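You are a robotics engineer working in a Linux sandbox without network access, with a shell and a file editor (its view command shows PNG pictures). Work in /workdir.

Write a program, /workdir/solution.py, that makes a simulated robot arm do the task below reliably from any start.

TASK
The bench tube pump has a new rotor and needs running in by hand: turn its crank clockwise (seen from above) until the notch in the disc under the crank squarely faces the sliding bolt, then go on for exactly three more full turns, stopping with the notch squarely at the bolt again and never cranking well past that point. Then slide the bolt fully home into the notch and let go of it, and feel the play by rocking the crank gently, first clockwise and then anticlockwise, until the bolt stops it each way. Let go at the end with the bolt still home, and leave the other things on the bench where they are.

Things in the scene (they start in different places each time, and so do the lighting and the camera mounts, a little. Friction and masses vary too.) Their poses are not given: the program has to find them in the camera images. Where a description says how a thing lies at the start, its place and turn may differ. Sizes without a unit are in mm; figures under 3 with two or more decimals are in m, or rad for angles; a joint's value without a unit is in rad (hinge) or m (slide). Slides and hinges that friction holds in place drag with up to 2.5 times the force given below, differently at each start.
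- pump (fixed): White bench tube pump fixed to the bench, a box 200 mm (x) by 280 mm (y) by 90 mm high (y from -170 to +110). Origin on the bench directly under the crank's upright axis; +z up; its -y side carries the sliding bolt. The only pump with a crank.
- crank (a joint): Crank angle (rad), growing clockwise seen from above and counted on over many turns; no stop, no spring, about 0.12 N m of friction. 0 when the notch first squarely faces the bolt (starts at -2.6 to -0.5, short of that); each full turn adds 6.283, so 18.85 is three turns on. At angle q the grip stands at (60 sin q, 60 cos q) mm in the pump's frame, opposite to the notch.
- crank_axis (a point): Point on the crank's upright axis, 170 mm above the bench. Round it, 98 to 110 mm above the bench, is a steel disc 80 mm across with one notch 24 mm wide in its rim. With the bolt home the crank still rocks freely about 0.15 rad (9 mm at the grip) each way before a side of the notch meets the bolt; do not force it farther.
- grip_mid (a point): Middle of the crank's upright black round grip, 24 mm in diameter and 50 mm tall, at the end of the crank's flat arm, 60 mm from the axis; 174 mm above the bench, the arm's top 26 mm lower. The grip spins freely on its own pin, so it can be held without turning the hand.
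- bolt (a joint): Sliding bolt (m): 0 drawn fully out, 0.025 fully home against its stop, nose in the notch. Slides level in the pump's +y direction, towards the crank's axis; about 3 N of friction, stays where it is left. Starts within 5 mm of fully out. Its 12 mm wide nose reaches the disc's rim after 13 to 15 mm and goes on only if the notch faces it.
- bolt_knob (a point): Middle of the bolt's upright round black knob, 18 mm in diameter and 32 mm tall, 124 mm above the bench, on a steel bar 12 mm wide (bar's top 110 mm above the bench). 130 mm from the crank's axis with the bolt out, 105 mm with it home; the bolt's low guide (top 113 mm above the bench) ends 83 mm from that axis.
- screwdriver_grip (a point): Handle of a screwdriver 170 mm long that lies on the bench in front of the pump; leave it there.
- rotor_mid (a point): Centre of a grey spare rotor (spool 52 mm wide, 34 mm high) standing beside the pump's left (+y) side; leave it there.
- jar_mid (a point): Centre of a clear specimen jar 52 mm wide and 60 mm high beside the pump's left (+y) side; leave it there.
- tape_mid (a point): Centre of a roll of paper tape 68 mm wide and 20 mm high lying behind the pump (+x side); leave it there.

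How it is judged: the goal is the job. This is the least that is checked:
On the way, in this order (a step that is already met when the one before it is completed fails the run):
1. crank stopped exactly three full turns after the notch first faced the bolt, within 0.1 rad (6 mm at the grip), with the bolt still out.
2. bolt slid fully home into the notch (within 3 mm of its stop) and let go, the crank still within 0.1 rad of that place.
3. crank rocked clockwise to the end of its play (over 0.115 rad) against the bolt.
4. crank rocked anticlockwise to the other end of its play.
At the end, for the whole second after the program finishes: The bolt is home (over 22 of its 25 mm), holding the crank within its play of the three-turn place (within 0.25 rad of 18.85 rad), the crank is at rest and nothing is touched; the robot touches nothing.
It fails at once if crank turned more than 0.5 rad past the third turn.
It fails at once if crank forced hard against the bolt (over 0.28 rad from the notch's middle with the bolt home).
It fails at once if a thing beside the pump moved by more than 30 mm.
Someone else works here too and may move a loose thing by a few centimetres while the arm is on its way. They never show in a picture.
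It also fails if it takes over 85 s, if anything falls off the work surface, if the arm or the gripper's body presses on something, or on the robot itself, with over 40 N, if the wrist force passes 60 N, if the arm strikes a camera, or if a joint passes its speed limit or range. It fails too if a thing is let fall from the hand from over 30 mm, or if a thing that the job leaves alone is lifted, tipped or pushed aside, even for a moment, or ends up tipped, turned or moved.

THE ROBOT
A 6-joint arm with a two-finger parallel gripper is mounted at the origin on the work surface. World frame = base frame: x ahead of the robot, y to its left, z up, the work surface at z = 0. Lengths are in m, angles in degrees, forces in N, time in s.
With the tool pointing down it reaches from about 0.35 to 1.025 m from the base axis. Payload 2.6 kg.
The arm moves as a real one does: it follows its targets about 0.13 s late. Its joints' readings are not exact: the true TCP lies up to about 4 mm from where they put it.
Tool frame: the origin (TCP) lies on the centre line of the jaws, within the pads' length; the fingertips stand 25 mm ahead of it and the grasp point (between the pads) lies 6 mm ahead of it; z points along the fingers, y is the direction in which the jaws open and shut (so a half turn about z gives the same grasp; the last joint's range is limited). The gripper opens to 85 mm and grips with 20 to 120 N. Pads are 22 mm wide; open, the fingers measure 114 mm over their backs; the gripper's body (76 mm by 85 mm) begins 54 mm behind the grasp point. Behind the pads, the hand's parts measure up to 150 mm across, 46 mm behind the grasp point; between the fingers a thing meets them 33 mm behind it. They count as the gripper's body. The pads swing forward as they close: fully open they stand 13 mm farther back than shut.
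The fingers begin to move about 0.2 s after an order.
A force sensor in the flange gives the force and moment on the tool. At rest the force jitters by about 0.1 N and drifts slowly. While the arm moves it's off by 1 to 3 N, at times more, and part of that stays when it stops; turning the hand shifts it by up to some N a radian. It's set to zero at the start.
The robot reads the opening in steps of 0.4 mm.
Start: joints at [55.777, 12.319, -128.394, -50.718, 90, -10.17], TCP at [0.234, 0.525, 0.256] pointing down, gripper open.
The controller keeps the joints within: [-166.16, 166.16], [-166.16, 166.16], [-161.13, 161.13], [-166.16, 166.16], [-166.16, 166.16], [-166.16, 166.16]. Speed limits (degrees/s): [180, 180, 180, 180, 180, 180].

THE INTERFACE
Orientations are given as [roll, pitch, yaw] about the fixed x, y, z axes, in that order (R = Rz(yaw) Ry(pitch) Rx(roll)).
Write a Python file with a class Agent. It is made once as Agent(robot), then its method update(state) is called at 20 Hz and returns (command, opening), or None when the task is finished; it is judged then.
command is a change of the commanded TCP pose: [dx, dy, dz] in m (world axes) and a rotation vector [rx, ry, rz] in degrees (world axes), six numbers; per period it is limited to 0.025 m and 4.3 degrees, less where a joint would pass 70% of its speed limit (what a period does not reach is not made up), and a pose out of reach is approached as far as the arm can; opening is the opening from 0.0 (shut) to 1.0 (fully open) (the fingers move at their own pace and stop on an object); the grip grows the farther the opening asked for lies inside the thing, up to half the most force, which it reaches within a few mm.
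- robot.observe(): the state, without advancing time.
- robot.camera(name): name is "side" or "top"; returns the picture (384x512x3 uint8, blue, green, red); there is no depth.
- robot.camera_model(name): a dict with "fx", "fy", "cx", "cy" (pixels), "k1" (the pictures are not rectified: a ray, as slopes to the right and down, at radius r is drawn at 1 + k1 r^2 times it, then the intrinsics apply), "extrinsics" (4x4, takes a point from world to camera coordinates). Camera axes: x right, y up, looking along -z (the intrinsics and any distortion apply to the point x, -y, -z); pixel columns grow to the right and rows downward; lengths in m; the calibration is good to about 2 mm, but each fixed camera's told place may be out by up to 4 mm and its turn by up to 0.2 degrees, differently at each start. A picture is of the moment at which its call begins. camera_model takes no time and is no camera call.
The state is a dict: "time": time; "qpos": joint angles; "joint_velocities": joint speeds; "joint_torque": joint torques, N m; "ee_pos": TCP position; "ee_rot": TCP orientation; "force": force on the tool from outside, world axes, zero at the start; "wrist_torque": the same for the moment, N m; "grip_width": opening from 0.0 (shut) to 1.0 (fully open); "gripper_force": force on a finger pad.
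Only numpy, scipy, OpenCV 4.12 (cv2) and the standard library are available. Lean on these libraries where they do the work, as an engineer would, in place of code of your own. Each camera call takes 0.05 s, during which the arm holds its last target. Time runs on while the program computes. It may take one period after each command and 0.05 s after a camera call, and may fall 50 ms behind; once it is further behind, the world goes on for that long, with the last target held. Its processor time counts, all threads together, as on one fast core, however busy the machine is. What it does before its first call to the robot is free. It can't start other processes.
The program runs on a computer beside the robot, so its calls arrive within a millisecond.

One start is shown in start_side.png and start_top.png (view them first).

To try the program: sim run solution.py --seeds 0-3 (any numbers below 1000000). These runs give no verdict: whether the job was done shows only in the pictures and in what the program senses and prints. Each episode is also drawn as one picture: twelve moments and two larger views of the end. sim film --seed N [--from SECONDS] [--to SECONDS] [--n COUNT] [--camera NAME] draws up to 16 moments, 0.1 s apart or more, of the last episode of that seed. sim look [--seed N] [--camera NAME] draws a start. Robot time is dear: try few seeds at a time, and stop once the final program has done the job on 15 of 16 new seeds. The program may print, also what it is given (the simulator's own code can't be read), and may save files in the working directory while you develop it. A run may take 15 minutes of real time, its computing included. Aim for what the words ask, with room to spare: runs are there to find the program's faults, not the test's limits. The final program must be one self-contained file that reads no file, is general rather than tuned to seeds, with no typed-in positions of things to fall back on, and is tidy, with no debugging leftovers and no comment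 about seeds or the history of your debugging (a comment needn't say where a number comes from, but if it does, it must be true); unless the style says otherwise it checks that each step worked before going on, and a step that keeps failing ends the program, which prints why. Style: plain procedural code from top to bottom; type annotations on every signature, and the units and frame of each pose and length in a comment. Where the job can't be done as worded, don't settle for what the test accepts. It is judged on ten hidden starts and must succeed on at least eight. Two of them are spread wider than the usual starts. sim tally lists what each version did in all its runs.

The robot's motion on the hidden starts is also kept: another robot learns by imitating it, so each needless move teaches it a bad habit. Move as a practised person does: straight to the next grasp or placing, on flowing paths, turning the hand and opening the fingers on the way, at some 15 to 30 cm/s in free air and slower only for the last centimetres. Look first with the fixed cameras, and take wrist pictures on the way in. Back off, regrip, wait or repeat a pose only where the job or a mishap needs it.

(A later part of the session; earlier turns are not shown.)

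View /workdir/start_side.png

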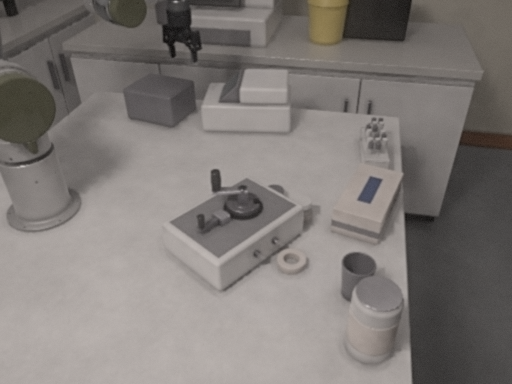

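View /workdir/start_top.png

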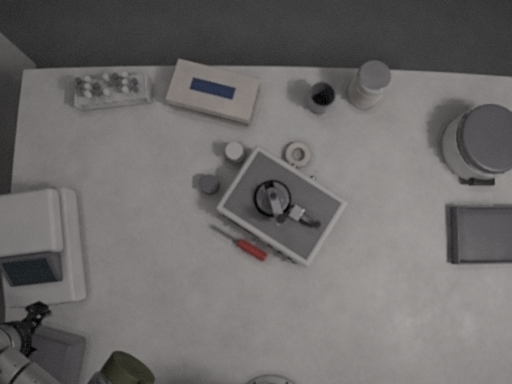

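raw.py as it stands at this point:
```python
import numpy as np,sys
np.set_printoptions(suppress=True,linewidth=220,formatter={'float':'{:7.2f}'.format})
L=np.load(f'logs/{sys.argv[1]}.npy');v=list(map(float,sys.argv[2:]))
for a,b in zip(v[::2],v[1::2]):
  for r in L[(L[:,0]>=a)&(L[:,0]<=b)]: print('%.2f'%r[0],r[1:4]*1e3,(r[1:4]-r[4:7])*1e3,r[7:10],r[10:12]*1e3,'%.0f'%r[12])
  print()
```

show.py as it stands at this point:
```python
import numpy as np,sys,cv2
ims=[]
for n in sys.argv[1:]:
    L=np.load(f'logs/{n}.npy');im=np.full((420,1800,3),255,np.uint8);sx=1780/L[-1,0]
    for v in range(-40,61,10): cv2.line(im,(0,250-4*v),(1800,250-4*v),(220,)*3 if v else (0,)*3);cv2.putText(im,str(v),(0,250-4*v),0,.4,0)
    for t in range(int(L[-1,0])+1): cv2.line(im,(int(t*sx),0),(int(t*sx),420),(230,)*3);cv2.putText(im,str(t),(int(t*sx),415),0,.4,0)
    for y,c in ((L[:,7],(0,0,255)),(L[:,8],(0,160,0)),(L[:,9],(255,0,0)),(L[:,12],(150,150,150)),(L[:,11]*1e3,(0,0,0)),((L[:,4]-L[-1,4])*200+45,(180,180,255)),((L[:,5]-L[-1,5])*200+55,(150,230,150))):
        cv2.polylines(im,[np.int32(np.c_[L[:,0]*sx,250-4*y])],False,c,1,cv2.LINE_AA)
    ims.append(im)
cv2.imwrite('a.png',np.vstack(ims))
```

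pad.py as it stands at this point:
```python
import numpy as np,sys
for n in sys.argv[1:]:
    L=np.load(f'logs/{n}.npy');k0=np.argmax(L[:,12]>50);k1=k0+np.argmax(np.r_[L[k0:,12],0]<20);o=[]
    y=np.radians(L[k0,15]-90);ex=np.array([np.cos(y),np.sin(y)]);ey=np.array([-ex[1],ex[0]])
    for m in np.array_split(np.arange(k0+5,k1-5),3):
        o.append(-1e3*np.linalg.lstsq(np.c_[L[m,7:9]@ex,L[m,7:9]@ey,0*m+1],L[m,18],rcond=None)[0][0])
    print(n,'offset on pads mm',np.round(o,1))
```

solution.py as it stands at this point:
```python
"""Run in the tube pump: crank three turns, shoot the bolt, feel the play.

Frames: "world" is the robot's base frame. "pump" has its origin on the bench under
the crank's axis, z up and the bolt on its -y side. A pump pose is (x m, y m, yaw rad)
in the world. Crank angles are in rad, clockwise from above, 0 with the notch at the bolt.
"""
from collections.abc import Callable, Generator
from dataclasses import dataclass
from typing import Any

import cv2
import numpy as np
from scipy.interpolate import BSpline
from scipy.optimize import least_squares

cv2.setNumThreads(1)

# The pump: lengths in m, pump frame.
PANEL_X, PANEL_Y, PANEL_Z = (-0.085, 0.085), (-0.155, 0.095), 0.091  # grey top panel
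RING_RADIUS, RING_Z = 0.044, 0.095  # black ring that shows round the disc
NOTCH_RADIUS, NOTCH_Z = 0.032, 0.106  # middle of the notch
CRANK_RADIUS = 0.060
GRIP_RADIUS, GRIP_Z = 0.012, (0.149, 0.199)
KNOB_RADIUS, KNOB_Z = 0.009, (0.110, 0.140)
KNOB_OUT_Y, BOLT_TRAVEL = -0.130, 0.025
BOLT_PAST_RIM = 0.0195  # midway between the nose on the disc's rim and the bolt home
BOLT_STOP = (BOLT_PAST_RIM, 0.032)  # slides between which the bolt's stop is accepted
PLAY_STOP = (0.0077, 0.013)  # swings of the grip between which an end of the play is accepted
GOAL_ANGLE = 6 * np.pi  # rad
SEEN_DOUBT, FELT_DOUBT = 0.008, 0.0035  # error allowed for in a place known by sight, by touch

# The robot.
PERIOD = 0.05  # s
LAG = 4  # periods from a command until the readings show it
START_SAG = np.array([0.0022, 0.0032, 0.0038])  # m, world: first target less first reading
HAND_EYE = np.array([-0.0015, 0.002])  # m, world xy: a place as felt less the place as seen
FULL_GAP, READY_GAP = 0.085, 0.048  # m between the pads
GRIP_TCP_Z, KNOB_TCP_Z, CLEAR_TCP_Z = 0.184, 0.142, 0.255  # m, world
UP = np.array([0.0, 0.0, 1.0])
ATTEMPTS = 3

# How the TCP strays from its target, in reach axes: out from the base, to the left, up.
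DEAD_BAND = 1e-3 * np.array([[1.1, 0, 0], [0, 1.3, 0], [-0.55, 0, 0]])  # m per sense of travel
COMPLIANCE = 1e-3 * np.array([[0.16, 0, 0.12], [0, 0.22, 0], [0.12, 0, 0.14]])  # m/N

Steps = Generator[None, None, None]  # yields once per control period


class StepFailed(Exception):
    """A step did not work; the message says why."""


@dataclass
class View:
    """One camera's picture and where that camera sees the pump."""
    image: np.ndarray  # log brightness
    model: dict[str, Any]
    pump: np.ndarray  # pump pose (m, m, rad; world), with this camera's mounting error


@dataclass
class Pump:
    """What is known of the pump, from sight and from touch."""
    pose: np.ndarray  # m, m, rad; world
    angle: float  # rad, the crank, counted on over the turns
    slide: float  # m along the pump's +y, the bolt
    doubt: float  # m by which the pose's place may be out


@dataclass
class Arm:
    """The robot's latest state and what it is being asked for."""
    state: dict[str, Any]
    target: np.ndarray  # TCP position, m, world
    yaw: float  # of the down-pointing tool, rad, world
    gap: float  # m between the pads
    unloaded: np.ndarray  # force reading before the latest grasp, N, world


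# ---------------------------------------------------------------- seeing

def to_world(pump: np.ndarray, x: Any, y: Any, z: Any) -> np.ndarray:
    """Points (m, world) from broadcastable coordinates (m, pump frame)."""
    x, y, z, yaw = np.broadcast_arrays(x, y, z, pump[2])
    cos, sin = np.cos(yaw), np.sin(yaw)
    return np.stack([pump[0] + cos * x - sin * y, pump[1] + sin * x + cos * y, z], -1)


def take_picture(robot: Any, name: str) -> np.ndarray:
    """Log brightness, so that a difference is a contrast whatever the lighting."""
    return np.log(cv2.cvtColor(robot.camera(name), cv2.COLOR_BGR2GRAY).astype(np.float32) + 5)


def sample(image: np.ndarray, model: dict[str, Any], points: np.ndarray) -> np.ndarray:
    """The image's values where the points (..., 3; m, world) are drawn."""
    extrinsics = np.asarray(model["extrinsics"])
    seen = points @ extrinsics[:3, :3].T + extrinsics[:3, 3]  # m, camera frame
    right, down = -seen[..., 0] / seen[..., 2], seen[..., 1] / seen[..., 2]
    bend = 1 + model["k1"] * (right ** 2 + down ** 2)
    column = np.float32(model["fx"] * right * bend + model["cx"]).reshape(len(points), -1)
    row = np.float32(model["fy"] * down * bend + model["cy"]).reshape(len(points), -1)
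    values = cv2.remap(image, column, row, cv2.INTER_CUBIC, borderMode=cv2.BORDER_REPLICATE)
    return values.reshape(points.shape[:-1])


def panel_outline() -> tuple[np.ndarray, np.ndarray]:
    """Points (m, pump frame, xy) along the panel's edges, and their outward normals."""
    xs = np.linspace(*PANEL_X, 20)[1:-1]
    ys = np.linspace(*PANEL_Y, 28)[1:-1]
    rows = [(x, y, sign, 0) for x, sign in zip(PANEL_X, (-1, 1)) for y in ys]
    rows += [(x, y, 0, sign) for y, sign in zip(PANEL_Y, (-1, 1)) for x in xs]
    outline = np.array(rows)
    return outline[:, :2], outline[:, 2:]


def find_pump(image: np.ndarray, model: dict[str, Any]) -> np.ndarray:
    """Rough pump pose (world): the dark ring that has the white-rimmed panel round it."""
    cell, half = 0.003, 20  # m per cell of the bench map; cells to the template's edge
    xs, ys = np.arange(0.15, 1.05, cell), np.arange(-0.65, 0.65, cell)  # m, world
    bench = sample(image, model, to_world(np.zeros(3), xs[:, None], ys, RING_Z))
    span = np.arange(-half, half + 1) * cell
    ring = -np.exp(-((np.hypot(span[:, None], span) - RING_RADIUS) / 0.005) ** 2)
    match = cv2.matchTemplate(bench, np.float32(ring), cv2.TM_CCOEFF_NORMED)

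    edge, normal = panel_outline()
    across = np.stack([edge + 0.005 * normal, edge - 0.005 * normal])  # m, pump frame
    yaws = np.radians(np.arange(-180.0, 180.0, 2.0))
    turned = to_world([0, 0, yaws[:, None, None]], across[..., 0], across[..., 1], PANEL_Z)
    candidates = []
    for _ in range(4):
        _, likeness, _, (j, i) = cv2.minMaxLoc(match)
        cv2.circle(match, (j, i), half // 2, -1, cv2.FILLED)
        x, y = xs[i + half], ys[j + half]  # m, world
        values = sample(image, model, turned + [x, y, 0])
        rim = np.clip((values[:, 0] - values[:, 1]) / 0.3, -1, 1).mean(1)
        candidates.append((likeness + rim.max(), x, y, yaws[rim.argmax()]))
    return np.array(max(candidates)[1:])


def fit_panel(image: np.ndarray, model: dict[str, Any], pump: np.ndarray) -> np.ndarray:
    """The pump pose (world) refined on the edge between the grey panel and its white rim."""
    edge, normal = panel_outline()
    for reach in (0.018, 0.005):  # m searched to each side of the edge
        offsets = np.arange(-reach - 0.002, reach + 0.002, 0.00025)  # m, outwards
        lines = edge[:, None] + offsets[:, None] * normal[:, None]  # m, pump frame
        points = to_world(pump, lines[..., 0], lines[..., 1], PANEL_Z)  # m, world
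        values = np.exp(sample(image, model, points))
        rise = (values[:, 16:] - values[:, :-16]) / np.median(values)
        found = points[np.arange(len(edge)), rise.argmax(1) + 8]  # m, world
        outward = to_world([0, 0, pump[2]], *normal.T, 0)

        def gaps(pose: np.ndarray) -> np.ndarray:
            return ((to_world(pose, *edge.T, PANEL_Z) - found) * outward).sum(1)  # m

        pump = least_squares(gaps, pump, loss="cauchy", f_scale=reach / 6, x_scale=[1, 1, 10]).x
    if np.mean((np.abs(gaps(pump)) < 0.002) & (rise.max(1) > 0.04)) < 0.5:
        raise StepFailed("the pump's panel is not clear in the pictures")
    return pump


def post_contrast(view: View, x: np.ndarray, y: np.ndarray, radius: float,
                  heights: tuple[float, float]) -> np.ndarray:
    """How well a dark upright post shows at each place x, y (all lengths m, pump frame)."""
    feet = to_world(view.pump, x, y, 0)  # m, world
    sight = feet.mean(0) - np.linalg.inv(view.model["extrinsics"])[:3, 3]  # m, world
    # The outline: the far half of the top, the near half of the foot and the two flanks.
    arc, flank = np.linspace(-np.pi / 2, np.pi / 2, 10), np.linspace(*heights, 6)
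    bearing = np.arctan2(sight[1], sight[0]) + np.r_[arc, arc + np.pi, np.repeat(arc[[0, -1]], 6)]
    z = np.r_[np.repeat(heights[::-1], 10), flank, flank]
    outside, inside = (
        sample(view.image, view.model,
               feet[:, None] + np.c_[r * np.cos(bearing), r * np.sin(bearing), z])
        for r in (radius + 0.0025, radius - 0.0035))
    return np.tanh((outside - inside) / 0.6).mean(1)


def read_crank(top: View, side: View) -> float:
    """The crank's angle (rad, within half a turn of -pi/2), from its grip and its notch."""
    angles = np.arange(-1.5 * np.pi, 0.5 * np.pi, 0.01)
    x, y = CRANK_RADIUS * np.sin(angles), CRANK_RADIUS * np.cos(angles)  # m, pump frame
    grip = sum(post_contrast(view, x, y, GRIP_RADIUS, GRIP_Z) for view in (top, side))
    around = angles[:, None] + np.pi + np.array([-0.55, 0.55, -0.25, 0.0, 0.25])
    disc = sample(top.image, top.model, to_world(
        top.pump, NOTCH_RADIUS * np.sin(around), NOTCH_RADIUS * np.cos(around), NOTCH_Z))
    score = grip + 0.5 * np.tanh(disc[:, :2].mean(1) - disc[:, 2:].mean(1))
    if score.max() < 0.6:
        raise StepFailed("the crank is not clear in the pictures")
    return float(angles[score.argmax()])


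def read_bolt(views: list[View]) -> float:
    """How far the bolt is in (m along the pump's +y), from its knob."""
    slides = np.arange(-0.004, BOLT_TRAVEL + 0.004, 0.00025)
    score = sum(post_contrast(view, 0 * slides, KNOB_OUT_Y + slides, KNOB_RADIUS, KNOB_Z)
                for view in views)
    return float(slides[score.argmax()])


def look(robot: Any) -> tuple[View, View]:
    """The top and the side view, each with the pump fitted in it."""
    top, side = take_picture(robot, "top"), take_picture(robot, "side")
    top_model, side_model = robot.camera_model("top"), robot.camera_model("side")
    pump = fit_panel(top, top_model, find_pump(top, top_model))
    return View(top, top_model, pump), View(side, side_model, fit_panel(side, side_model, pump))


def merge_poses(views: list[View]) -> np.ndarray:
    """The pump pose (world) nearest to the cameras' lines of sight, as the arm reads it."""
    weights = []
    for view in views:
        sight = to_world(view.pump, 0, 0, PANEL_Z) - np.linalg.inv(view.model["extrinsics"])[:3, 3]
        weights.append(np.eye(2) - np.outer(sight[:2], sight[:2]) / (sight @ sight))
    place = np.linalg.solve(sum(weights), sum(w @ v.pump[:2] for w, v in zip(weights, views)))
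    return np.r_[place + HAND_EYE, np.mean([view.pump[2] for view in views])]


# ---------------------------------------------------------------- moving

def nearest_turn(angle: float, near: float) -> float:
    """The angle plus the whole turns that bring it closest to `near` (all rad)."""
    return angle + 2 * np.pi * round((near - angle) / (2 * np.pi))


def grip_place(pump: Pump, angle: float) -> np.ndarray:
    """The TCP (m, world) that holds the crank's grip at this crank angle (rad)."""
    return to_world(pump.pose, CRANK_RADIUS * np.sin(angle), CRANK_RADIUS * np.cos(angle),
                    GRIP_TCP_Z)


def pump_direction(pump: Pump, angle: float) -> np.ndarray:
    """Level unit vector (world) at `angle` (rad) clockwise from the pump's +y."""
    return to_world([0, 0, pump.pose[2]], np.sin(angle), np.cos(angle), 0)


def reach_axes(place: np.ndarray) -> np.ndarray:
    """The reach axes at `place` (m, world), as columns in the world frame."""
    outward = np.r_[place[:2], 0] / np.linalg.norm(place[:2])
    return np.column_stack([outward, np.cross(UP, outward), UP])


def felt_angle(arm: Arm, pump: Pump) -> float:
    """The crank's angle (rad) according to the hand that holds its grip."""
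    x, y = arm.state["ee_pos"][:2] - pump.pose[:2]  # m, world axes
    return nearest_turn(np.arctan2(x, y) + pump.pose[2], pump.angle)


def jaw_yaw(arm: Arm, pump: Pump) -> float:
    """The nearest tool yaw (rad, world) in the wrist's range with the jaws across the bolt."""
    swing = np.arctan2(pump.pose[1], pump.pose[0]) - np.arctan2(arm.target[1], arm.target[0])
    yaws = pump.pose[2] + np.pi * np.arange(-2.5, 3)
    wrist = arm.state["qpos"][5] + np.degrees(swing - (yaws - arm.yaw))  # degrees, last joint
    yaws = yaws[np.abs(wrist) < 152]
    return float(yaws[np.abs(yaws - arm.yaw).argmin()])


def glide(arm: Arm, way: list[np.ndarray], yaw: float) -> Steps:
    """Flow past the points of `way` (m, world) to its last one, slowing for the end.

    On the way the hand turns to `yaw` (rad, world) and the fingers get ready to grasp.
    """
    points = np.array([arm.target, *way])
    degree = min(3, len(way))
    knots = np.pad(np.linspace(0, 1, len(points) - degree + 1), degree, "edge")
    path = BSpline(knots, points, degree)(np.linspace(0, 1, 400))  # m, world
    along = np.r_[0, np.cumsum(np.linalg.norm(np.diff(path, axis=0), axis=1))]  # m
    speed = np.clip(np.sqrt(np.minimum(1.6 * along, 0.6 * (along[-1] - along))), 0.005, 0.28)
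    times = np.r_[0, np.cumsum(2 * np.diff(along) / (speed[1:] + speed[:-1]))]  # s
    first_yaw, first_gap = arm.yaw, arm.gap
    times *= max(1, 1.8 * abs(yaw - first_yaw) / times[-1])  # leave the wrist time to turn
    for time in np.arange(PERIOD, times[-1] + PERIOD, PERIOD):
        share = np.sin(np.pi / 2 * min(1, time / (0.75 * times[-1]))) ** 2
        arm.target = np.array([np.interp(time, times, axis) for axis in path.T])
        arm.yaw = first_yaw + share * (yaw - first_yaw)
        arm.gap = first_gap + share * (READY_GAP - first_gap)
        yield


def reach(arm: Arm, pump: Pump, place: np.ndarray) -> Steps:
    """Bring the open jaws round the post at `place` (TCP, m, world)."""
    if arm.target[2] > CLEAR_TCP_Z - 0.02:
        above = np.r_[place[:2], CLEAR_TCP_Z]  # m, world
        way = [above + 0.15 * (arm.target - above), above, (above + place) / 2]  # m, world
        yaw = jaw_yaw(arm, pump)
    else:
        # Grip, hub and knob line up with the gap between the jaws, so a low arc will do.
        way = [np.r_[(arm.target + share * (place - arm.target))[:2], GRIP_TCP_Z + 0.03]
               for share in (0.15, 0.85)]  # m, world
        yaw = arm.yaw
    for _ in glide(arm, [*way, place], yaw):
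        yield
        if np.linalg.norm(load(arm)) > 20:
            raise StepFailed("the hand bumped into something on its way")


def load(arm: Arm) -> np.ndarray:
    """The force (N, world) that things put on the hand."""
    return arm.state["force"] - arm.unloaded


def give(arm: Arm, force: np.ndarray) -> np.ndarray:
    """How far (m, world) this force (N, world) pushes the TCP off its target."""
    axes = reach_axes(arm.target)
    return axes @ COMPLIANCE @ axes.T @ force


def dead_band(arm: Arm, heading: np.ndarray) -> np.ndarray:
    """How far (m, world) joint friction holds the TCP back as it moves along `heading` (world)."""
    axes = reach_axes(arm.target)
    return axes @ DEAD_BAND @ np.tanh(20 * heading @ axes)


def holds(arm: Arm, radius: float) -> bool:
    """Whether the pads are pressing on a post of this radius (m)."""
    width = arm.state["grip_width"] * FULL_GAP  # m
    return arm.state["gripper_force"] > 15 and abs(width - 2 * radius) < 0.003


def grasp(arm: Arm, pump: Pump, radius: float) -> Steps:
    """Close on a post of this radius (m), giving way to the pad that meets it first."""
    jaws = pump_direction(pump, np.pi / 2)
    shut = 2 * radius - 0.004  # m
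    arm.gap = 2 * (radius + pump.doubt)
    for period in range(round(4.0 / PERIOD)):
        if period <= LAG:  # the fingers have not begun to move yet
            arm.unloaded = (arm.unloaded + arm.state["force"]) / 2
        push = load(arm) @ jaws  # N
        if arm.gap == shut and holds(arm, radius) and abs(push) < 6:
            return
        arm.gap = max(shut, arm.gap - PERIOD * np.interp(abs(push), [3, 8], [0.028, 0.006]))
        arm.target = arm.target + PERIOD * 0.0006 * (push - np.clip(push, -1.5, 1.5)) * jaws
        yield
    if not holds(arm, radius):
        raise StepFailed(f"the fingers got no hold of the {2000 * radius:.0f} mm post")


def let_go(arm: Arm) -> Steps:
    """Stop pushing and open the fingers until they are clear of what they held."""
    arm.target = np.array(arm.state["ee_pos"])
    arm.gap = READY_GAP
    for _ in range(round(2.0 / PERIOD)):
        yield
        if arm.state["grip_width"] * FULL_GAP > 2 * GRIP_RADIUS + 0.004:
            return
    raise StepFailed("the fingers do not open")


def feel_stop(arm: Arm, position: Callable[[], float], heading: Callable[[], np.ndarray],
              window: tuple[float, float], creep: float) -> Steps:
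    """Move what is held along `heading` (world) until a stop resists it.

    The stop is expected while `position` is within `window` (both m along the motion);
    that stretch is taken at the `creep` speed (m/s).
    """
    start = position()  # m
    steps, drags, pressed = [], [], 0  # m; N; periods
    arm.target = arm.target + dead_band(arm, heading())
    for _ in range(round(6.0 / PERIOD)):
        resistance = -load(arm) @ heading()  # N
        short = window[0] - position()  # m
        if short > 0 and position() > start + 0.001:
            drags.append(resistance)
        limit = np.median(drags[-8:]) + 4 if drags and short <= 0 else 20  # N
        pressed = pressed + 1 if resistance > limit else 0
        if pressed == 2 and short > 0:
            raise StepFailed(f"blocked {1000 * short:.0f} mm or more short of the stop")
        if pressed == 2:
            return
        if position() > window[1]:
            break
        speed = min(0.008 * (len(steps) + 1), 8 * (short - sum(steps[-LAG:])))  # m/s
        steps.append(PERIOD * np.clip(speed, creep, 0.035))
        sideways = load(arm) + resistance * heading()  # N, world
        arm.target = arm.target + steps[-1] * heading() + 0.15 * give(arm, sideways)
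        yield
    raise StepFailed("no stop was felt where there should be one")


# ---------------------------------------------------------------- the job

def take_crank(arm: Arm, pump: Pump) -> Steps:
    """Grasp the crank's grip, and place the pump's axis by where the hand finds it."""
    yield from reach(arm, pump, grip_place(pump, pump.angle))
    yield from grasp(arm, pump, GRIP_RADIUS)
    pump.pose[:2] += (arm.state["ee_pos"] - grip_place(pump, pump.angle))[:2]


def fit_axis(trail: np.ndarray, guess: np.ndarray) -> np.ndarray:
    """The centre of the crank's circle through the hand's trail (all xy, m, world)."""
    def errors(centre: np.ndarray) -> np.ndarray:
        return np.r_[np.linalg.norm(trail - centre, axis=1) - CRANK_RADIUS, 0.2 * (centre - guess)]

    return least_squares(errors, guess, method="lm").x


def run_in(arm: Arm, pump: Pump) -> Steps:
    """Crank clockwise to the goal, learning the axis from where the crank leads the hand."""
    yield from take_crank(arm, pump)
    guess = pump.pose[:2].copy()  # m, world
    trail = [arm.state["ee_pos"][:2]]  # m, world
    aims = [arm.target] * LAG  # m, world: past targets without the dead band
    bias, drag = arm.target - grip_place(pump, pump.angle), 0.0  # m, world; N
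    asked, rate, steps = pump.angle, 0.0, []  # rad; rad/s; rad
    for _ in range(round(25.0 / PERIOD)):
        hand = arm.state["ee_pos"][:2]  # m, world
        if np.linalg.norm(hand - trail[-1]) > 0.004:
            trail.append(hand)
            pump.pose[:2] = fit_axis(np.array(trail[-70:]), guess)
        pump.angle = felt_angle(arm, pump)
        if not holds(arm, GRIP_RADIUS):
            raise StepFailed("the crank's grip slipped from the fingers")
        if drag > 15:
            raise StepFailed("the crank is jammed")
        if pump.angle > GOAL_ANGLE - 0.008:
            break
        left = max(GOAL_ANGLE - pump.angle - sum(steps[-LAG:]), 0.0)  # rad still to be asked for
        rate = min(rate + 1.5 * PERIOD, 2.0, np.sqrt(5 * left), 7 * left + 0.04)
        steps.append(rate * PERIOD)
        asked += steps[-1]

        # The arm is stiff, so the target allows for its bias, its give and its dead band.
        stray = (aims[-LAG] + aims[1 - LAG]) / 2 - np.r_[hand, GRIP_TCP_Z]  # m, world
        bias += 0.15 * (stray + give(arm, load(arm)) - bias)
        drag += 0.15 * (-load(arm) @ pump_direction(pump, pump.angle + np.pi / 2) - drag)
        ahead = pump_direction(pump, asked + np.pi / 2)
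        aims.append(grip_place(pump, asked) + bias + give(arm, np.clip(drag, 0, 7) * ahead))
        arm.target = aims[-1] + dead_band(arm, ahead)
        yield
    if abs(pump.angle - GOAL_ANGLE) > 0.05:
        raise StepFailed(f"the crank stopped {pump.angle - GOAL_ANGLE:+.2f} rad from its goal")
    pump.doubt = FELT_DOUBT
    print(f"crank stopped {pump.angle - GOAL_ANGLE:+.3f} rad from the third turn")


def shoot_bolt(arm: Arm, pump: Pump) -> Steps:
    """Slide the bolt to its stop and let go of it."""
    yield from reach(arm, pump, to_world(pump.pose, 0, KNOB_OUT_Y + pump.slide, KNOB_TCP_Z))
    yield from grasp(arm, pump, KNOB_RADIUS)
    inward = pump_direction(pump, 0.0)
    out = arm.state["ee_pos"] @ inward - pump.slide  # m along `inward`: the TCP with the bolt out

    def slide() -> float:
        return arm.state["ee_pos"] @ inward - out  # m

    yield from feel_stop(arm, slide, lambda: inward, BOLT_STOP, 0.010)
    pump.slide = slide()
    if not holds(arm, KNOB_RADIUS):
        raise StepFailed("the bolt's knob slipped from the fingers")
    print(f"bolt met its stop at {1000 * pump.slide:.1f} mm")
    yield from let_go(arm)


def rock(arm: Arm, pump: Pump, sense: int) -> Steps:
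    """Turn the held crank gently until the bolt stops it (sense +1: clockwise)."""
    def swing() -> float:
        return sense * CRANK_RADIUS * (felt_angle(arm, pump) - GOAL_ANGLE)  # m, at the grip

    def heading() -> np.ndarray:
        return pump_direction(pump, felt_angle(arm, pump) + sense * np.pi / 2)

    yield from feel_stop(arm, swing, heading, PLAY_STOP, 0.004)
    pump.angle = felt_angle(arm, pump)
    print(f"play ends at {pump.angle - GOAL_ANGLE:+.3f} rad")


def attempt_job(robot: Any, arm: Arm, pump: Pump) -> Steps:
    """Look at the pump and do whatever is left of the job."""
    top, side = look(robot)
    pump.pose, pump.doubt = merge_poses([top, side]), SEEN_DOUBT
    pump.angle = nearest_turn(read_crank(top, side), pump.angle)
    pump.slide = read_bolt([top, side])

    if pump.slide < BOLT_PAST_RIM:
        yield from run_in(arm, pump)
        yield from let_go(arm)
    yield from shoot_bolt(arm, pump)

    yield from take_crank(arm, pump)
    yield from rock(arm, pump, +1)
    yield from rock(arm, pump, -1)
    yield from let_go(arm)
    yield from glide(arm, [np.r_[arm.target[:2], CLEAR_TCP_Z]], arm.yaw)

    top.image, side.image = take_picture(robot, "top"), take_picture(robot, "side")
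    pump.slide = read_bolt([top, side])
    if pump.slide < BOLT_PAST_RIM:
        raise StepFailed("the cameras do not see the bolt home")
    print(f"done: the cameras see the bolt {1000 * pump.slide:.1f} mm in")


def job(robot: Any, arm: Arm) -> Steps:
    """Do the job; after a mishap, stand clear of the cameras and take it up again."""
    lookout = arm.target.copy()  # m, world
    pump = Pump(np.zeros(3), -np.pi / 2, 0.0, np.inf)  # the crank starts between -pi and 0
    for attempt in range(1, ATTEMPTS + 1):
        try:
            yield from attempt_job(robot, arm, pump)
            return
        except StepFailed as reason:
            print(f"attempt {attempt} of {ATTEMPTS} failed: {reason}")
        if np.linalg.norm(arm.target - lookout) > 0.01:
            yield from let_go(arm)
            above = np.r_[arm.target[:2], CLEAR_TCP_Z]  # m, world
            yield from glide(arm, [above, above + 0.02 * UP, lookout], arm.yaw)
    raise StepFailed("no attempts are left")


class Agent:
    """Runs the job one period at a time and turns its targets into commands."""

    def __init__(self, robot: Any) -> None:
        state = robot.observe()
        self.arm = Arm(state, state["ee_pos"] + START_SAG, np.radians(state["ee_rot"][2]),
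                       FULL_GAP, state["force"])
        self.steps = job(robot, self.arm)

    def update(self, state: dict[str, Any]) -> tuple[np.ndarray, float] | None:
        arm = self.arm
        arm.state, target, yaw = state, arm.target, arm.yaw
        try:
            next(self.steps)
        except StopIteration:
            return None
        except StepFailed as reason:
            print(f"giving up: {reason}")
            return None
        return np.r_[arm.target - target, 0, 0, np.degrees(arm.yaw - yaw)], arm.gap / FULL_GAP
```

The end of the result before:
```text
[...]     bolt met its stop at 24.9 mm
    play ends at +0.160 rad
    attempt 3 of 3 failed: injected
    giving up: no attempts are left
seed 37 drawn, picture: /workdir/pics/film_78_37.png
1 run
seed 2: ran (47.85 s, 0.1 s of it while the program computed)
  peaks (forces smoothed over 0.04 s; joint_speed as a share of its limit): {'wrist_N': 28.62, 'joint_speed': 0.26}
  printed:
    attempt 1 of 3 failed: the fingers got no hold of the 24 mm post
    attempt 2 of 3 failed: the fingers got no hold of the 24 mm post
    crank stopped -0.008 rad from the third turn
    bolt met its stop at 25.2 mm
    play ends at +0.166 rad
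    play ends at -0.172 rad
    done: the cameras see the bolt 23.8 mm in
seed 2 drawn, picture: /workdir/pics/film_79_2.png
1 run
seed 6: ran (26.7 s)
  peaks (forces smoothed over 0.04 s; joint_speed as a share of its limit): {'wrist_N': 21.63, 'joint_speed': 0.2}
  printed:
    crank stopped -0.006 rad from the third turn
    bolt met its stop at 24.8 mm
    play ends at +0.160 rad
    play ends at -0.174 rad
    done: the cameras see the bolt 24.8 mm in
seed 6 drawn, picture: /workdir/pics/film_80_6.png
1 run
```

```bash
cd /workdir; sed 's/^ATTEMPTS = 3/ATTEMPTS = 1/' f2.py | cat - logw.py > dev.py; sim run dev.py --seeds 2 | grep -v drawn; python3 raw.py last 3.2 5.3; sed 's/^ATTEMPTS = 3/ATTEMPTS = 2/; s/^    pump.slide = read_bolt(\[top, side\])/&; print("slide",pump.slide,read_bolt([top]),read_bolt([side]),pump.angle)/' f1.py | cat - logw.py > dev.py; sim run dev.py --seeds 37 | grep -v drawn; cp logs/last.npy logs/E37.npy; python3 show.py E37
```

View /workdir/a.png

```text
seed 2: ran (11.75 s)
  peaks (forces smoothed over 0.04 s; joint_speed as a share of its limit): {'wrist_N': 28.62, 'joint_speed': 0.26}
  printed:
    attempt 1 of 1 failed: the fingers got no hold of the 24 mm post
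    giving up: no attempts are left
    ID 22d67d
1 run
3.20 [ 569.18    2.60  184.00] [  -0.00    0.10   -2.04] [   0.06    0.08    0.22] [  37.20   48.11] 0
3.25 [ 569.18    2.60  184.00] [  -0.08    0.12   -1.32] [   0.31   -0.12    0.32] [  35.80   48.11] 0
3.30 [ 569.18    2.60  184.00] [  -0.23    0.10   -1.13] [   0.53    0.05    0.45] [  34.40   48.11] 0
3.35 [ 569.18    2.60  184.00] [  -0.34    0.13   -1.07] [   0.63   -0.12    0.78] [  33.00   48.11] 0
3.40 [ 568.31    2.67  184.00] [  -0.41    0.25   -1.50] [ -30.07    2.50   32.19] [  32.70   42.60] 15
3.45 [ 568.26    2.67  184.00] [  -1.63   -0.31   -1.83] [  -2.72    0.42    6.79] [  31.36   37.46] 2
3.50 [ 568.25    2.67  184.00] [  -0.02    1.14    0.24] [  -1.37   -3.14   -1.75] [  29.96   35.99] 0
3.55 [ 568.25    2.67  184.00] [  -0.40   -0.15   -0.45] [   0.91    1.85    0.20] [  28.56   34.52] 0
3.60 [ 568.24    2.67  184.00] [   0.17    0.23   -0.28] [  -1.53   -0.38    1.20] [  27.16   33.05] 0
3.65 [ 568.24    2.67  184.00] [  -0.16    0.79   -0.05] [  -0.81   -1.81    1.37] [  25.76   32.69] 1
3.70 [ 568.13    2.68  184.00] [   0.24    0.53   -0.24] [  -4.77   -2.26    1.34] [  24.82   31.59] 2
3.75 [ 568.07    2.68  184.00] [  -0.21    0.67   -0.26] [  -3.14   -2.15    3.32] [  23.53   30.12] 2
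3.80 [ 568.01    2.69  184.00] [  -0.25    1.03   -0.44] [  -3.13   -2.81    2.40] [  22.23   28.65] 2
3.85 [ 567.95    2.69  184.00] [  -0.34    0.60   -0.37] [  -3.23   -1.94    3.44] [  20.96   27.18] 2
3.90 [ 567.92    2.70  184.00] [  -0.48    0.85   -0.55] [  -2.15   -2.30    1.72] [  20.00   25.71] 2
3.95 [ 567.88    2.70  184.00] [  -0.54    0.93   -0.52] [  -2.57   -2.67    3.71] [  20.00   24.97] 2
4.00 [ 567.85    2.70  184.00] [  -0.62    0.85   -0.63] [  -2.27   -2.78    2.86] [  20.00   23.51] 2
4.05 [ 567.84    2.70  184.00] [  -0.66    0.93   -0.67] [  -1.57   -3.15    3.42] [  20.00   22.40] 2
4.10 [ 567.82    2.70  184.00] [  -0.58    0.97   -0.70] [  -1.83   -3.63    3.96] [  20.00   20.93] 2
4.15 [ 567.80    2.70  184.00] [  -0.59    0.90   -0.71] [  -1.91   -3.19    4.89] [  20.00   20.20] 2
4.20 [ 567.78    2.71  184.00] [  -0.56    0.91   -0.67] [  -1.78   -3.07    4.32] [  20.00   20.20] 2
4.25 [ 567.77    2.71  184.00] [  -0.40    0.80   -0.48] [  -1.59   -2.78    3.78] [  20.00   20.20] 2
4.30 [ 567.77    2.71  184.00] [  -0.28    0.75   -0.41] [  -1.22   -2.86    3.78] [  20.00   20.20] 2
4.35 [ 567.76    2.71  184.00] [  -0.27    0.72   -0.39] [  -1.49   -2.78    4.12] [  20.00   20.20] 2
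4.40 [ 567.75    2.71  184.00] [  -0.27    0.71   -0.39] [  -1.42   -2.87    4.13] [  20.00   20.20] 2
4.45 [ 567.74    2.71  184.00] [  -0.26    0.68   -0.39] [  -1.50   -3.07    4.67] [  20.00   20.20] 2
4.50 [ 567.73    2.71  184.00] [  -0.26    0.67   -0.38] [  -1.53   -2.84    4.74] [  20.00   20.20] 2
4.55 [ 567.73    2.71  184.00] [  -0.26    0.66   -0.38] [  -1.39   -3.24    4.73] [  20.00   20.20] 2
4.60 [ 567.72    2.71  184.00] [  -0.27    0.61   -0.38] [  -1.54   -3.21    4.87] [  20.00   20.20] 2
4.65 [ 567.72    2.71  184.00] [  -0.26    0.57   -0.37] [  -1.35   -3.34    4.78] [  20.00   20.20] 2
4.70 [ 567.70    2.71  184.00] [  -0.27    0.56   -0.36] [  -1.75   -3.28    5.10] [  20.00   20.20] 2
4.75 [ 567.68    2.71  184.00] [  -0.28    0.53   -0.36] [  -1.75   -3.10    4.93] [  20.00   20.20] 2
4.80 [ 567.67    2.71  184.00] [  -0.29    0.51   -0.36] [  -1.58   -3.17    5.15] [  20.00   20.20] 2
4.85 [ 567.67    2.71  184.00] [  -0.28    0.50   -0.35] [  -1.29   -3.20    4.93] [  20.00   20.20] 2
4.90 [ 567.66    2.71  184.00] [  -0.28    0.49   -0.35] [  -1.72   -3.12    5.08] [  20.00   20.20] 2
4.95 [ 567.64    2.72  184.00] [  -0.28    0.48   -0.34] [  -1.68   -2.98    5.23] [  20.00   20.20] 2
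5.00 [ 567.63    2.72  184.00] [  -0.28    0.47   -0.34] [  -1.50   -3.01    5.27] [  20.00   20.20] 2
5.05 [ 567.62    2.72  184.00] [  -0.28    0.46   -0.33] [  -1.57   -3.16    5.06] [  20.00   20.20] 2
5.10 [ 567.62    2.72  184.00] [  -0.16    0.39   -0.18] [  -1.24   -3.20    4.16] [  20.00   20.20] 2
5.15 [ 567.61    2.72  184.00] [  -0.09    0.34   -0.10] [  -1.67   -3.08    4.25] [  20.00   20.20] 2
5.20 [ 567.60    2.72  184.00] [  -0.09    0.33   -0.11] [  -1.51   -2.63    3.96] [  20.00   20.20] 2
5.25 [ 567.59    2.72  184.00] [  -0.09    0.33   -0.10] [  -1.58   -2.88    4.39] [  20.00   20.20] 2
5.30 [ 567.58    2.72  184.00] [  -0.10    0.32   -0.10] [  -1.56   -2.83    4.23] [  20.00   20.20] 2

seed 37: ran (33.0 s)
  peaks (forces smoothed over 0.04 s; joint_speed as a share of its limit): {'wrist_N': 31.57, 'joint_speed': 0.35}
  printed:
    slide 0.0007500000000000041 0.0007500000000000041 -0.004 -1.932388980384749
    attempt 1 of 2 failed: injected
    slide -0.004 -0.00024999999999999675 -0.004 7.130796326794778
    crank stopped -0.008 rad from the third turn
    attempt 2 of 2 failed: blocked 0 mm or more short of the stop
    giving up: no attempts are left
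    ID 4fa27d
1 run
```

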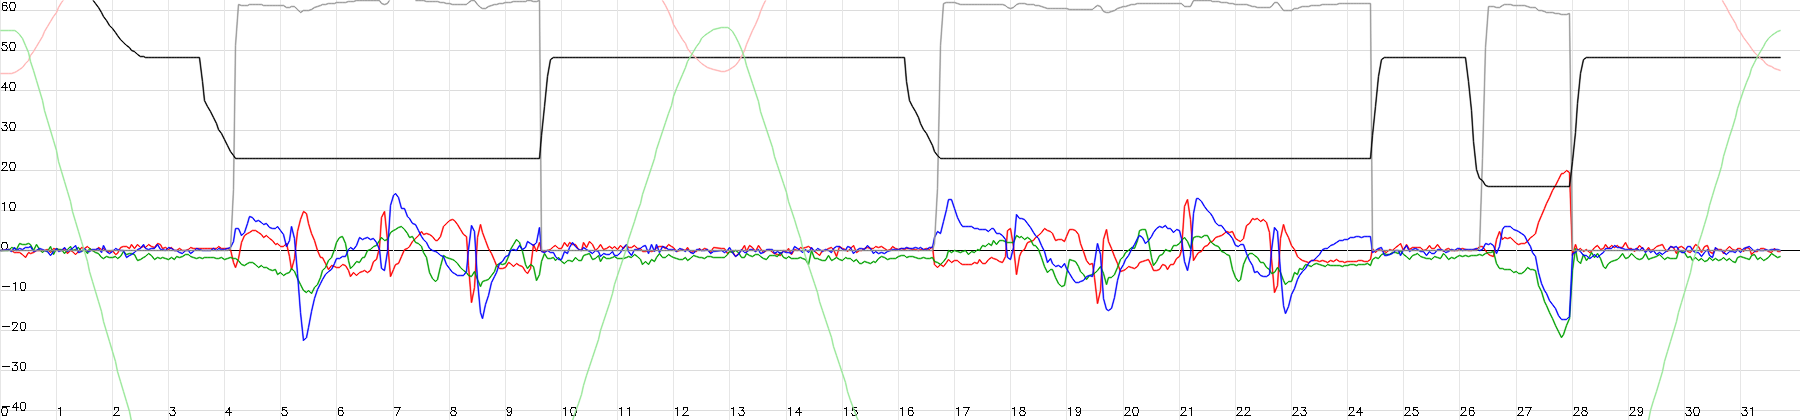

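```bash
cd /workdir; python3 - <<'E'
import numpy as np
for n in ('D8','D50','D24','E37'):
    L=np.load(f'logs/{n}.npy');print(n,'pad force in air',abs(L[L[:,11]>.034,12]).max().round(2))
def rep(a,b):
    global s
    assert s.count(a)==1,a
    s=s.replace(a,b)
s=open('solution.py').read()
rep("    return float(slides[score.argmax()])","    return float(np.clip(slides[score.argmax()], 0, BOLT_TRAVEL))")
rep("BOLT_STOP = (BOLT_PAST_RIM, 0.032)","BOLT_STOP = (0.0185, 0.032)")
rep("SEEN_DOUBT, FELT_DOUBT = 0.008,","SEEN_DOUBT, FELT_DOUBT = 0.010,")
rep('f"blocked {1000 * short:.0f} mm or more short of the stop"','f"the motion is blocked at {1000 * position():.0f} mm, short of its stop"')
a=s.index("    for period in range(round(4.0");b=s.index("    if not holds(arm, radius):")
s=s[:a]+'''    touched = False
    for period in range(round(3.0 / PERIOD)):
        if period <= LAG:  # the fingers have not begun to move yet
            arm.unloaded = (arm.unloaded + arm.state["force"]) / 2
        push = load(arm) @ jaws  # N
        if arm.gap == shut and holds(arm, radius) and abs(push) < 6:
            return
        if not touched and arm.state["gripper_force"] > 0.7 and abs(push) > 1.5:
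            # The opening at the first touch tells how far off the middle the post stands.
            touched = True
            off_middle = max(arm.state["grip_width"] * FULL_GAP / 2 - radius, 0.0)  # m
            arm.target = arm.target + np.sign(push) * off_middle * jaws
        elif holds(arm, radius):
            arm.target = arm.target + PERIOD * 0.0006 * push * jaws
        arm.gap = max(shut, arm.gap - PERIOD * np.interp(abs(push), [3, 8], [0.022, 0.008]))
        yield
'''+s[b:]
open('solution.py','w').write(s)
base=s
for f,dx,dy in (('f2',.007,-.004),('f3',-.006,.003)):
    s=base
    rep("    pump.angle = nearest_turn(read_crank",f"    pump.pose[:2]+=({dx}*pump_direction(pump,np.pi/2)+{dy}*pump_direction(pump,0))[:2]\n    pump.angle = nearest_turn(read_crank")
    open(f+'.py','w').write(s+open('logw.py').read())
E
for a in "f2 2" "f2 9" "f3 12"; do set -- $a; sim run $1.py --seeds $2 | grep -v -E "drawn|1 run|ID"; python3 pad.py last; cp logs/last.npy logs/F$2.npy; done; python3 raw.py F2 3.3 4.7
```

```text
D8 pad force in air 0.0
D50 pad force in air 0.0
D24 pad force in air 0.0
E37 pad force in air 0.0
seed 2: ran (27.95 s)
  peaks (forces smoothed over 0.04 s; joint_speed as a share of its limit): {'wrist_N': 22.77, 'joint_speed': 0.26}
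  printed:
    crank stopped -0.007 rad from the third turn
    bolt met its stop at 25.4 mm
    play ends at +0.167 rad
    play ends at -0.171 rad
    done: the cameras see the bolt 23.8 mm in
last offset on pads mm [12.4 12.8 12.6]
seed 9: ran (27.1 s, 0.05 s of it while the program computed)
  peaks (forces smoothed over 0.04 s; joint_speed as a share of its limit): {'wrist_N': 19.23, 'joint_speed': 0.32}
  printed:
    crank stopped -0.008 rad from the third turn
    bolt met its stop at 26.4 mm
    play ends at +0.163 rad
    play ends at -0.176 rad
    done: the cameras see the bolt 24.3 mm in
last offset on pads mm [4.4 3.9 4.1]
seed 12: ran (27.5 s)
  peaks (forces smoothed over 0.04 s; joint_speed as a share of its limit): {'wrist_N': 20.06, 'joint_speed': 0.27}
  printed:
    crank stopped -0.007 rad from the third turn
    bolt met its stop at 24.8 mm
    play ends at +0.152 rad
    play ends at -0.178 rad
    done: the cameras see the bolt 24.8 mm in
last offset on pads mm [-3.1 -3.  -3. ]
3.30 [ 569.18    2.60  184.00] [  -0.23    0.10   -1.13] [   0.53    0.05    0.45] [  39.60   48.11] 0
3.35 [ 569.18    2.60  184.00] [  -0.34    0.13   -1.07] [   0.63   -0.12    0.78] [  38.50   48.11] 0
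3.40 [ 559.36    3.34  184.00] [  -9.42    0.89   -1.47] [ -19.13    1.43   19.07] [  38.10   43.71] 9
3.45 [ 559.36    3.34  184.00] [  -9.87    0.21   -1.35] [  -6.74    1.90    8.86] [  37.61   41.87] 4
3.50 [ 559.36    3.34  184.00] [  -8.17    1.32    0.17] [   1.90   -1.46    0.89] [  36.51   40.77] 0
3.55 [ 559.36    3.34  184.00] [  -3.44    0.37    2.29] [   0.26    0.37   -0.11] [  35.41   39.67] 0
3.60 [ 559.36    3.34  184.00] [   0.05   -0.72    3.57] [  -0.50    1.10   -0.21] [  34.31   38.56] 0
3.65 [ 559.36    3.34  184.00] [   0.80   -0.17    3.21] [  -0.01   -0.74   -0.37] [  33.21   38.20] 0
3.70 [ 559.36    3.34  184.00] [   0.36   -0.33    2.19] [   0.36    0.17    0.33] [  32.11   37.46] 0
3.75 [ 559.36    3.34  184.00] [   0.10   -0.29    1.46] [  -0.11    0.51    0.53] [  31.01   36.73] 0
3.80 [ 559.36    3.34  184.00] [   0.04   -0.10    1.17] [   0.30    0.15    0.33] [  29.91   35.63] 0
3.85 [ 559.36    3.34  184.00] [   0.01   -0.27    0.89] [  -0.01    0.69    0.42] [  28.81   34.52] 0
3.90 [ 559.36    3.34  184.00] [  -0.13   -0.18    0.55] [   0.17    0.29    0.26] [  27.71   33.42] 0
3.95 [ 559.36    3.34  184.00] [  -0.16   -0.12    0.37] [   0.27    0.33    0.32] [  26.61   32.32] 0
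4.00 [ 559.36    3.34  184.00] [  -0.16   -0.23    0.24] [   0.33    0.64    0.14] [  25.51   31.22] 0
4.05 [ 559.36    3.34  184.00] [  -0.24   -0.13    0.07] [   0.61   -0.13    0.08] [  24.41   30.12] 0
4.10 [ 559.36    3.34  184.00] [  -0.24   -0.15   -0.00] [   0.49   -0.05   -0.04] [  23.31   29.01] 0
4.15 [ 559.36    3.34  184.00] [  -0.23   -0.19   -0.05] [   0.35    0.35    0.12] [  22.21   27.91] 0
4.20 [ 559.36    3.34  184.00] [  -0.08   -0.14   -0.00] [   0.07    0.22    0.29] [  21.11   26.81] 0
4.25 [ 559.36    3.34  184.00] [   0.07   -0.07    0.11] [   0.26    0.32   -0.11] [  20.01   25.71] 0
4.30 [ 559.36    3.34  184.00] [  -0.06    0.09    0.00] [   1.83   -0.20   -0.90] [  20.00   24.61] 1
4.35 [ 559.36    3.34  184.00] [  -0.30    0.33   -0.13] [   5.06   -0.71   -2.90] [  20.00   23.51] 2
4.40 [ 560.57    4.85  183.46] [   0.91    1.86   -0.74] [   5.58   -0.39   -3.27] [  20.00   22.77] 20
4.45 [ 560.74    5.28  183.50] [   1.06    2.30   -0.75] [   4.55   -0.31   -1.15] [  20.00   22.04] 42
4.50 [ 560.98    5.93  183.53] [   1.29    2.96   -0.77] [   3.99   -0.01   -0.40] [  20.00   21.67] 58
4.55 [ 561.29    6.80  183.57] [   1.60    3.84   -0.72] [   3.83   -0.30   -0.02] [  20.00   21.67] 58
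4.60 [ 561.71    7.92  183.60] [   2.02    4.94   -0.69] [   3.80   -0.55    0.10] [  20.00   21.67] 58
4.65 [ 562.25    9.23  183.63] [   2.56    6.16   -0.67] [   4.28   -2.87   -0.45] [  20.00   21.67] 58
4.70 [ 562.91   10.85  183.66] [   3.17    7.59   -0.68] [   2.17   -6.43   -0.88] [  20.00   21.67] 59
```

```bash
cd /workdir; grep -n -i -E "DBG|seed" solution.py; awk 'length>100' solution.py; sed -n 1,82p solution.py; sim run solution.py --seeds 1000-1007 | grep -v -E "printed|drawn" | sed 's/(forces sm.*limit)//'
```

```text
            raise StepFailed(f"the motion is blocked at {1000 * position():.0f} mm, short of its stop")
"""Run in the tube pump: crank three turns, shoot the bolt, feel the play.

Frames: "world" is the robot's base frame. "pump" has its origin on the bench under
the crank's axis, z up and the bolt on its -y side. A pump pose is (x m, y m, yaw rad)
in the world. Crank angles are in rad, clockwise from above, 0 with the notch at the bolt.
"""
from collections.abc import Callable, Generator
from dataclasses import dataclass
from typing import Any

import cv2
import numpy as np
from scipy.interpolate import BSpline
from scipy.optimize import least_squares

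cv2.setNumThreads(1)

# The pump: lengths in m, pump frame.
PANEL_X, PANEL_Y, PANEL_Z = (-0.085, 0.085), (-0.155, 0.095), 0.091  # grey top panel
RING_RADIUS, RING_Z = 0.044, 0.095  # black ring that shows round the disc
NOTCH_RADIUS, NOTCH_Z = 0.032, 0.106  # middle of the notch
CRANK_RADIUS = 0.060
GRIP_RADIUS, GRIP_Z = 0.012, (0.149, 0.199)
KNOB_RADIUS, KNOB_Z = 0.009, (0.110, 0.140)
KNOB_OUT_Y, BOLT_TRAVEL = -0.130, 0.025
BOLT_PAST_RIM = 0.0195  # midway between the nose on the disc's rim and the bolt home
BOLT_STOP = (0.0185, 0.032)  # slides between which the bolt's stop is accepted
PLAY_STOP = (0.0077, 0.013)  # swings of the grip between which an end of the play is accepted
GOAL_ANGLE = 6 * np.pi  # rad
SEEN_DOUBT, FELT_DOUBT = 0.010, 0.0035  # error allowed for in a place known by sight, by touch

# The robot.
PERIOD = 0.05  # s
LAG = 4  # periods from a command until the readings show it
START_SAG = np.array([0.0022, 0.0032, 0.0038])  # m, world: first target less first reading
HAND_EYE = np.array([-0.0015, 0.002])  # m, world xy: a place as felt less the place as seen
FULL_GAP, READY_GAP = 0.085, 0.048  # m between the pads
GRIP_TCP_Z, KNOB_TCP_Z, CLEAR_TCP_Z = 0.184, 0.142, 0.255  # m, world
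UP = np.array([0.0, 0.0, 1.0])
ATTEMPTS = 3

# How the TCP strays from its target, in reach axes: out from the base, to the left, up.
DEAD_BAND = 1e-3 * np.array([[1.1, 0, 0], [0, 1.3, 0], [-0.55, 0, 0]])  # m per sense of travel
COMPLIANCE = 1e-3 * np.array([[0.16, 0, 0.12], [0, 0.22, 0], [0.12, 0, 0.14]])  # m/N

Steps = Generator[None, None, None]  # yields once per control period


class StepFailed(Exception):
    """A step did not work; the message says why."""


@dataclass
class View:
    """One camera's picture and where that camera sees the pump."""
    image: np.ndarray  # log brightness
    model: dict[str, Any]
    pump: np.ndarray  # pump pose (m, m, rad; world), with this camera's mounting error


@dataclass
class Pump:
    """What is known of the pump, from sight and from touch."""
    pose: np.ndarray  # m, m, rad; world
    angle: float  # rad, the crank, counted on over the turns
    slide: float  # m along the pump's +y, the bolt
    doubt: float  # m by which the pose's place may be out


@dataclass
class Arm:
    """The robot's latest state and what it is being asked for."""
    state: dict[str, Any]
    target: np.ndarray  # TCP position, m, world
    yaw: float  # of the down-pointing tool, rad, world
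    gap: float  # m between the pads
    unloaded: np.ndarray  # force reading before the latest grasp, N, world


# ---------------------------------------------------------------- seeing

def to_world(pump: np.ndarray, x: Any, y: Any, z: Any) -> np.ndarray:
seed 1000: ran (27.35 s)
  peaks : {'wrist_N': 18.39, 'joint_speed': 0.32}
    crank stopped -0.007 rad from the third turn
    bolt met its stop at 24.7 mm
    play ends at +0.164 rad
    play ends at -0.170 rad
    done: the cameras see the bolt 24.0 mm in
seed 1001: ran (28.1 s)
  peaks : {'wrist_N': 22.49, 'joint_speed': 0.33}
    crank stopped -0.007 rad from the third turn
    bolt met its stop at 25.3 mm
    play ends at +0.165 rad
    play ends at -0.175 rad
    done: the cameras see the bolt 25.0 mm in
seed 1002: ran (28.0 s)
  peaks : {'wrist_N': 32.03, 'joint_speed': 0.28}
    crank stopped -0.008 rad from the third turn
    bolt met its stop at 24.5 mm
    play ends at +0.169 rad
    play ends at -0.167 rad
    done: the cameras see the bolt 24.3 mm in
seed 1003: ran (27.45 s)
  peaks : {'wrist_N': 21.57, 'joint_speed': 0.3}
    crank stopped -0.007 rad from the third turn
    bolt met its stop at 25.7 mm
    play ends at +0.162 rad
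    play ends at -0.176 rad
    done: the cameras see the bolt 24.8 mm in
seed 1004: ran (28.15 s)
  peaks : {'wrist_N': 21.95, 'joint_speed': 0.25}
    crank stopped -0.007 rad from the third turn
    bolt met its stop at 25.4 mm
    play ends at +0.158 rad
    play ends at -0.179 rad
    done: the cameras see the bolt 25.0 mm in
seed 1005: ran (26.35 s)
  peaks : {'wrist_N': 18.55, 'joint_speed': 0.27}
    crank stopped -0.006 rad from the third turn
    bolt met its stop at 25.1 mm
    play ends at +0.163 rad
    play ends at -0.168 rad
    done: the cameras see the bolt 24.0 mm in
seed 1006: ran (27.0 s)
  peaks : {'wrist_N': 22.92, 'joint_speed': 0.31}
    crank stopped -0.008 rad from the third turn
    bolt met its stop at 25.5 mm
    play ends at +0.164 rad
    play ends at -0.171 rad
    done: the cameras see the bolt 25.0 mm in
seed 1007: ran (26.8 s, 0.05 s of it while the program computed)
  peaks : {'wrist_N': 20.67, 'joint_speed': 0.21}
    crank stopped -0.008 rad from the third turn
    bolt met its stop at 25.5 mm
    play ends at +0.161 rad
    play ends at -0.170 rad
    done: the cameras see the bolt 25.0 mm in
8 run
```

```bash
cd /workdir; sim run solution.py --seeds 1008-1015 | grep -v -E "printed|drawn" | sed 's/(forces sm.*limit)//'; sim tally | tail -3; sim film --seed 1012 --from 15 --to 27 --n 16 --camera side; cp "$(ls -t pics/*.png | head -1)" a.png
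```

View /workdir/a.png

```text
seed 1008: ran (27.3 s)
  peaks : {'wrist_N': 18.58, 'joint_speed': 0.28}
    crank stopped -0.008 rad from the third turn
    bolt met its stop at 25.3 mm
    play ends at +0.165 rad
    play ends at -0.176 rad
    done: the cameras see the bolt 25.0 mm in
seed 1009: ran (27.15 s)
  peaks : {'wrist_N': 16.02, 'joint_speed': 0.36}
    crank stopped -0.008 rad from the third turn
    bolt met its stop at 24.3 mm
    play ends at +0.160 rad
    play ends at -0.174 rad
    done: the cameras see the bolt 24.8 mm in
seed 1010: ran (26.7 s)
  peaks : {'wrist_N': 21.64, 'joint_speed': 0.5}
    crank stopped -0.007 rad from the third turn
    bolt met its stop at 25.4 mm
    play ends at +0.164 rad
    play ends at -0.175 rad
    done: the cameras see the bolt 25.0 mm in
seed 1011: ran (27.7 s)
  peaks : {'wrist_N': 21.65, 'joint_speed': 0.26}
    crank stopped -0.004 rad from the third turn
    bolt met its stop at 25.3 mm
    play ends at +0.155 rad
    play ends at -0.176 rad
    done: the cameras see the bolt 24.5 mm in
seed 1012: ran (27.8 s, 0.05 s of it while the program computed)
  peaks : {'wrist_N': 31.19, 'joint_speed': 0.37}
    crank stopped -0.007 rad from the third turn
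    bolt met its stop at 25.7 mm
    play ends at +0.159 rad
    play ends at -0.172 rad
    done: the cameras see the bolt 25.0 mm in
seed 1013: ran (27.8 s)
  peaks : {'wrist_N': 22.5, 'joint_speed': 0.33}
    crank stopped -0.007 rad from the third turn
    bolt met its stop at 24.6 mm
    play ends at +0.159 rad
    play ends at -0.182 rad
    done: the cameras see the bolt 24.5 mm in
seed 1014: ran (27.8 s, 0.05 s of it while the program computed)
  peaks : {'wrist_N': 20.09, 'joint_speed': 0.38}
    crank stopped -0.006 rad from the third turn
    bolt met its stop at 25.3 mm
    play ends at +0.162 rad
    play ends at -0.173 rad
    done: the cameras see the bolt 25.0 mm in
seed 1015: ran (28.2 s)
  peaks : {'wrist_N': 21.69, 'joint_speed': 0.21}
    crank stopped -0.007 rad from the third turn
    bolt met its stop at 24.7 mm
    play ends at +0.162 rad
    play ends at -0.169 rad
    done: the cameras see the bolt 24.5 mm in
8 run
version 12, f2.py: 2 runs, on seeds 2,9; peak wrist force 23 N, highest fall 0 mm, largest shift of a thing to be left alone 0 mm
version 13, f3.py: 1 runs, on seeds 12; peak wrist force 20 N, highest fall 0 mm, largest shift of a thing to be left alone 0 mm
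version 14, solution.py as it stands: 16 runs, on seeds 1000-1015; peak wrist force 32 N, highest fall 0 mm, largest shift of a thing to be left alone 0 mm
picture: /workdir/pics/part_0_1012.png
```

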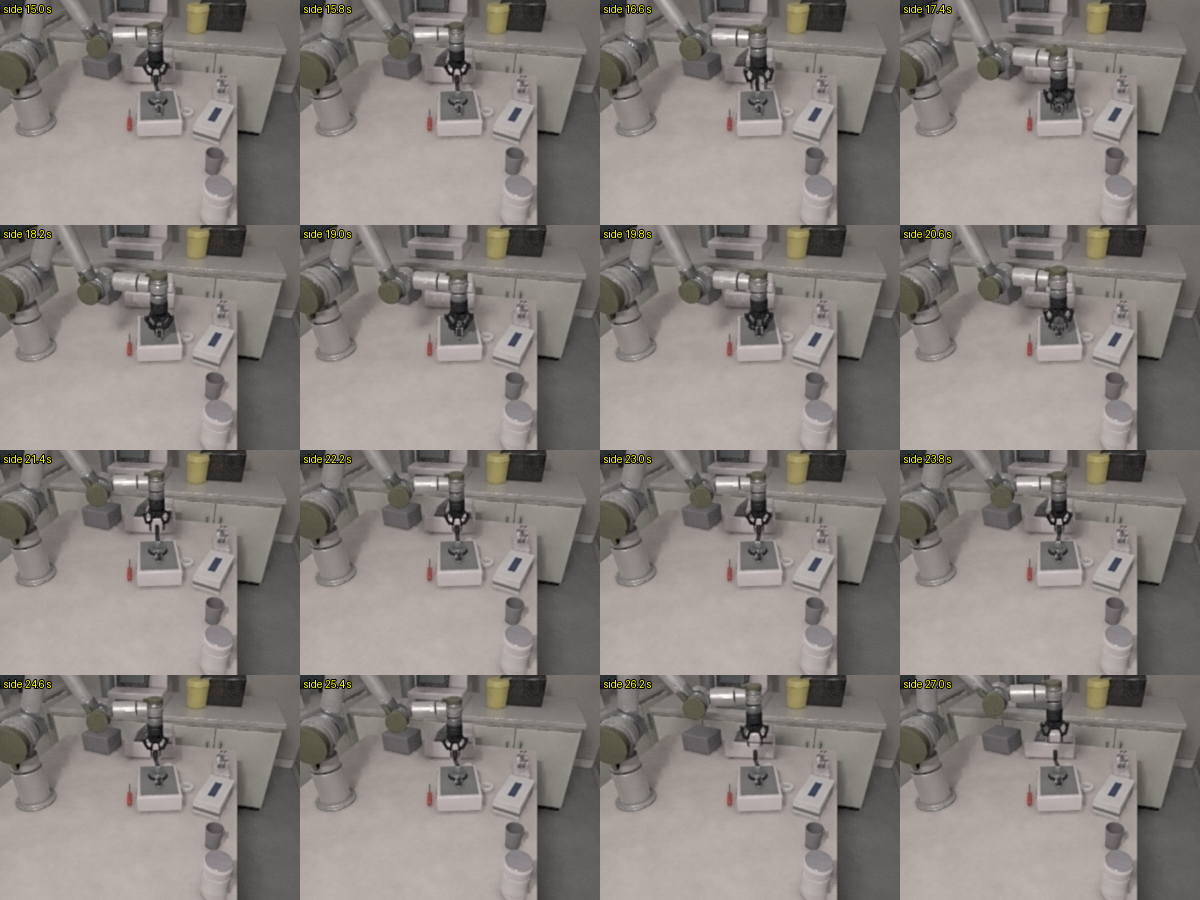

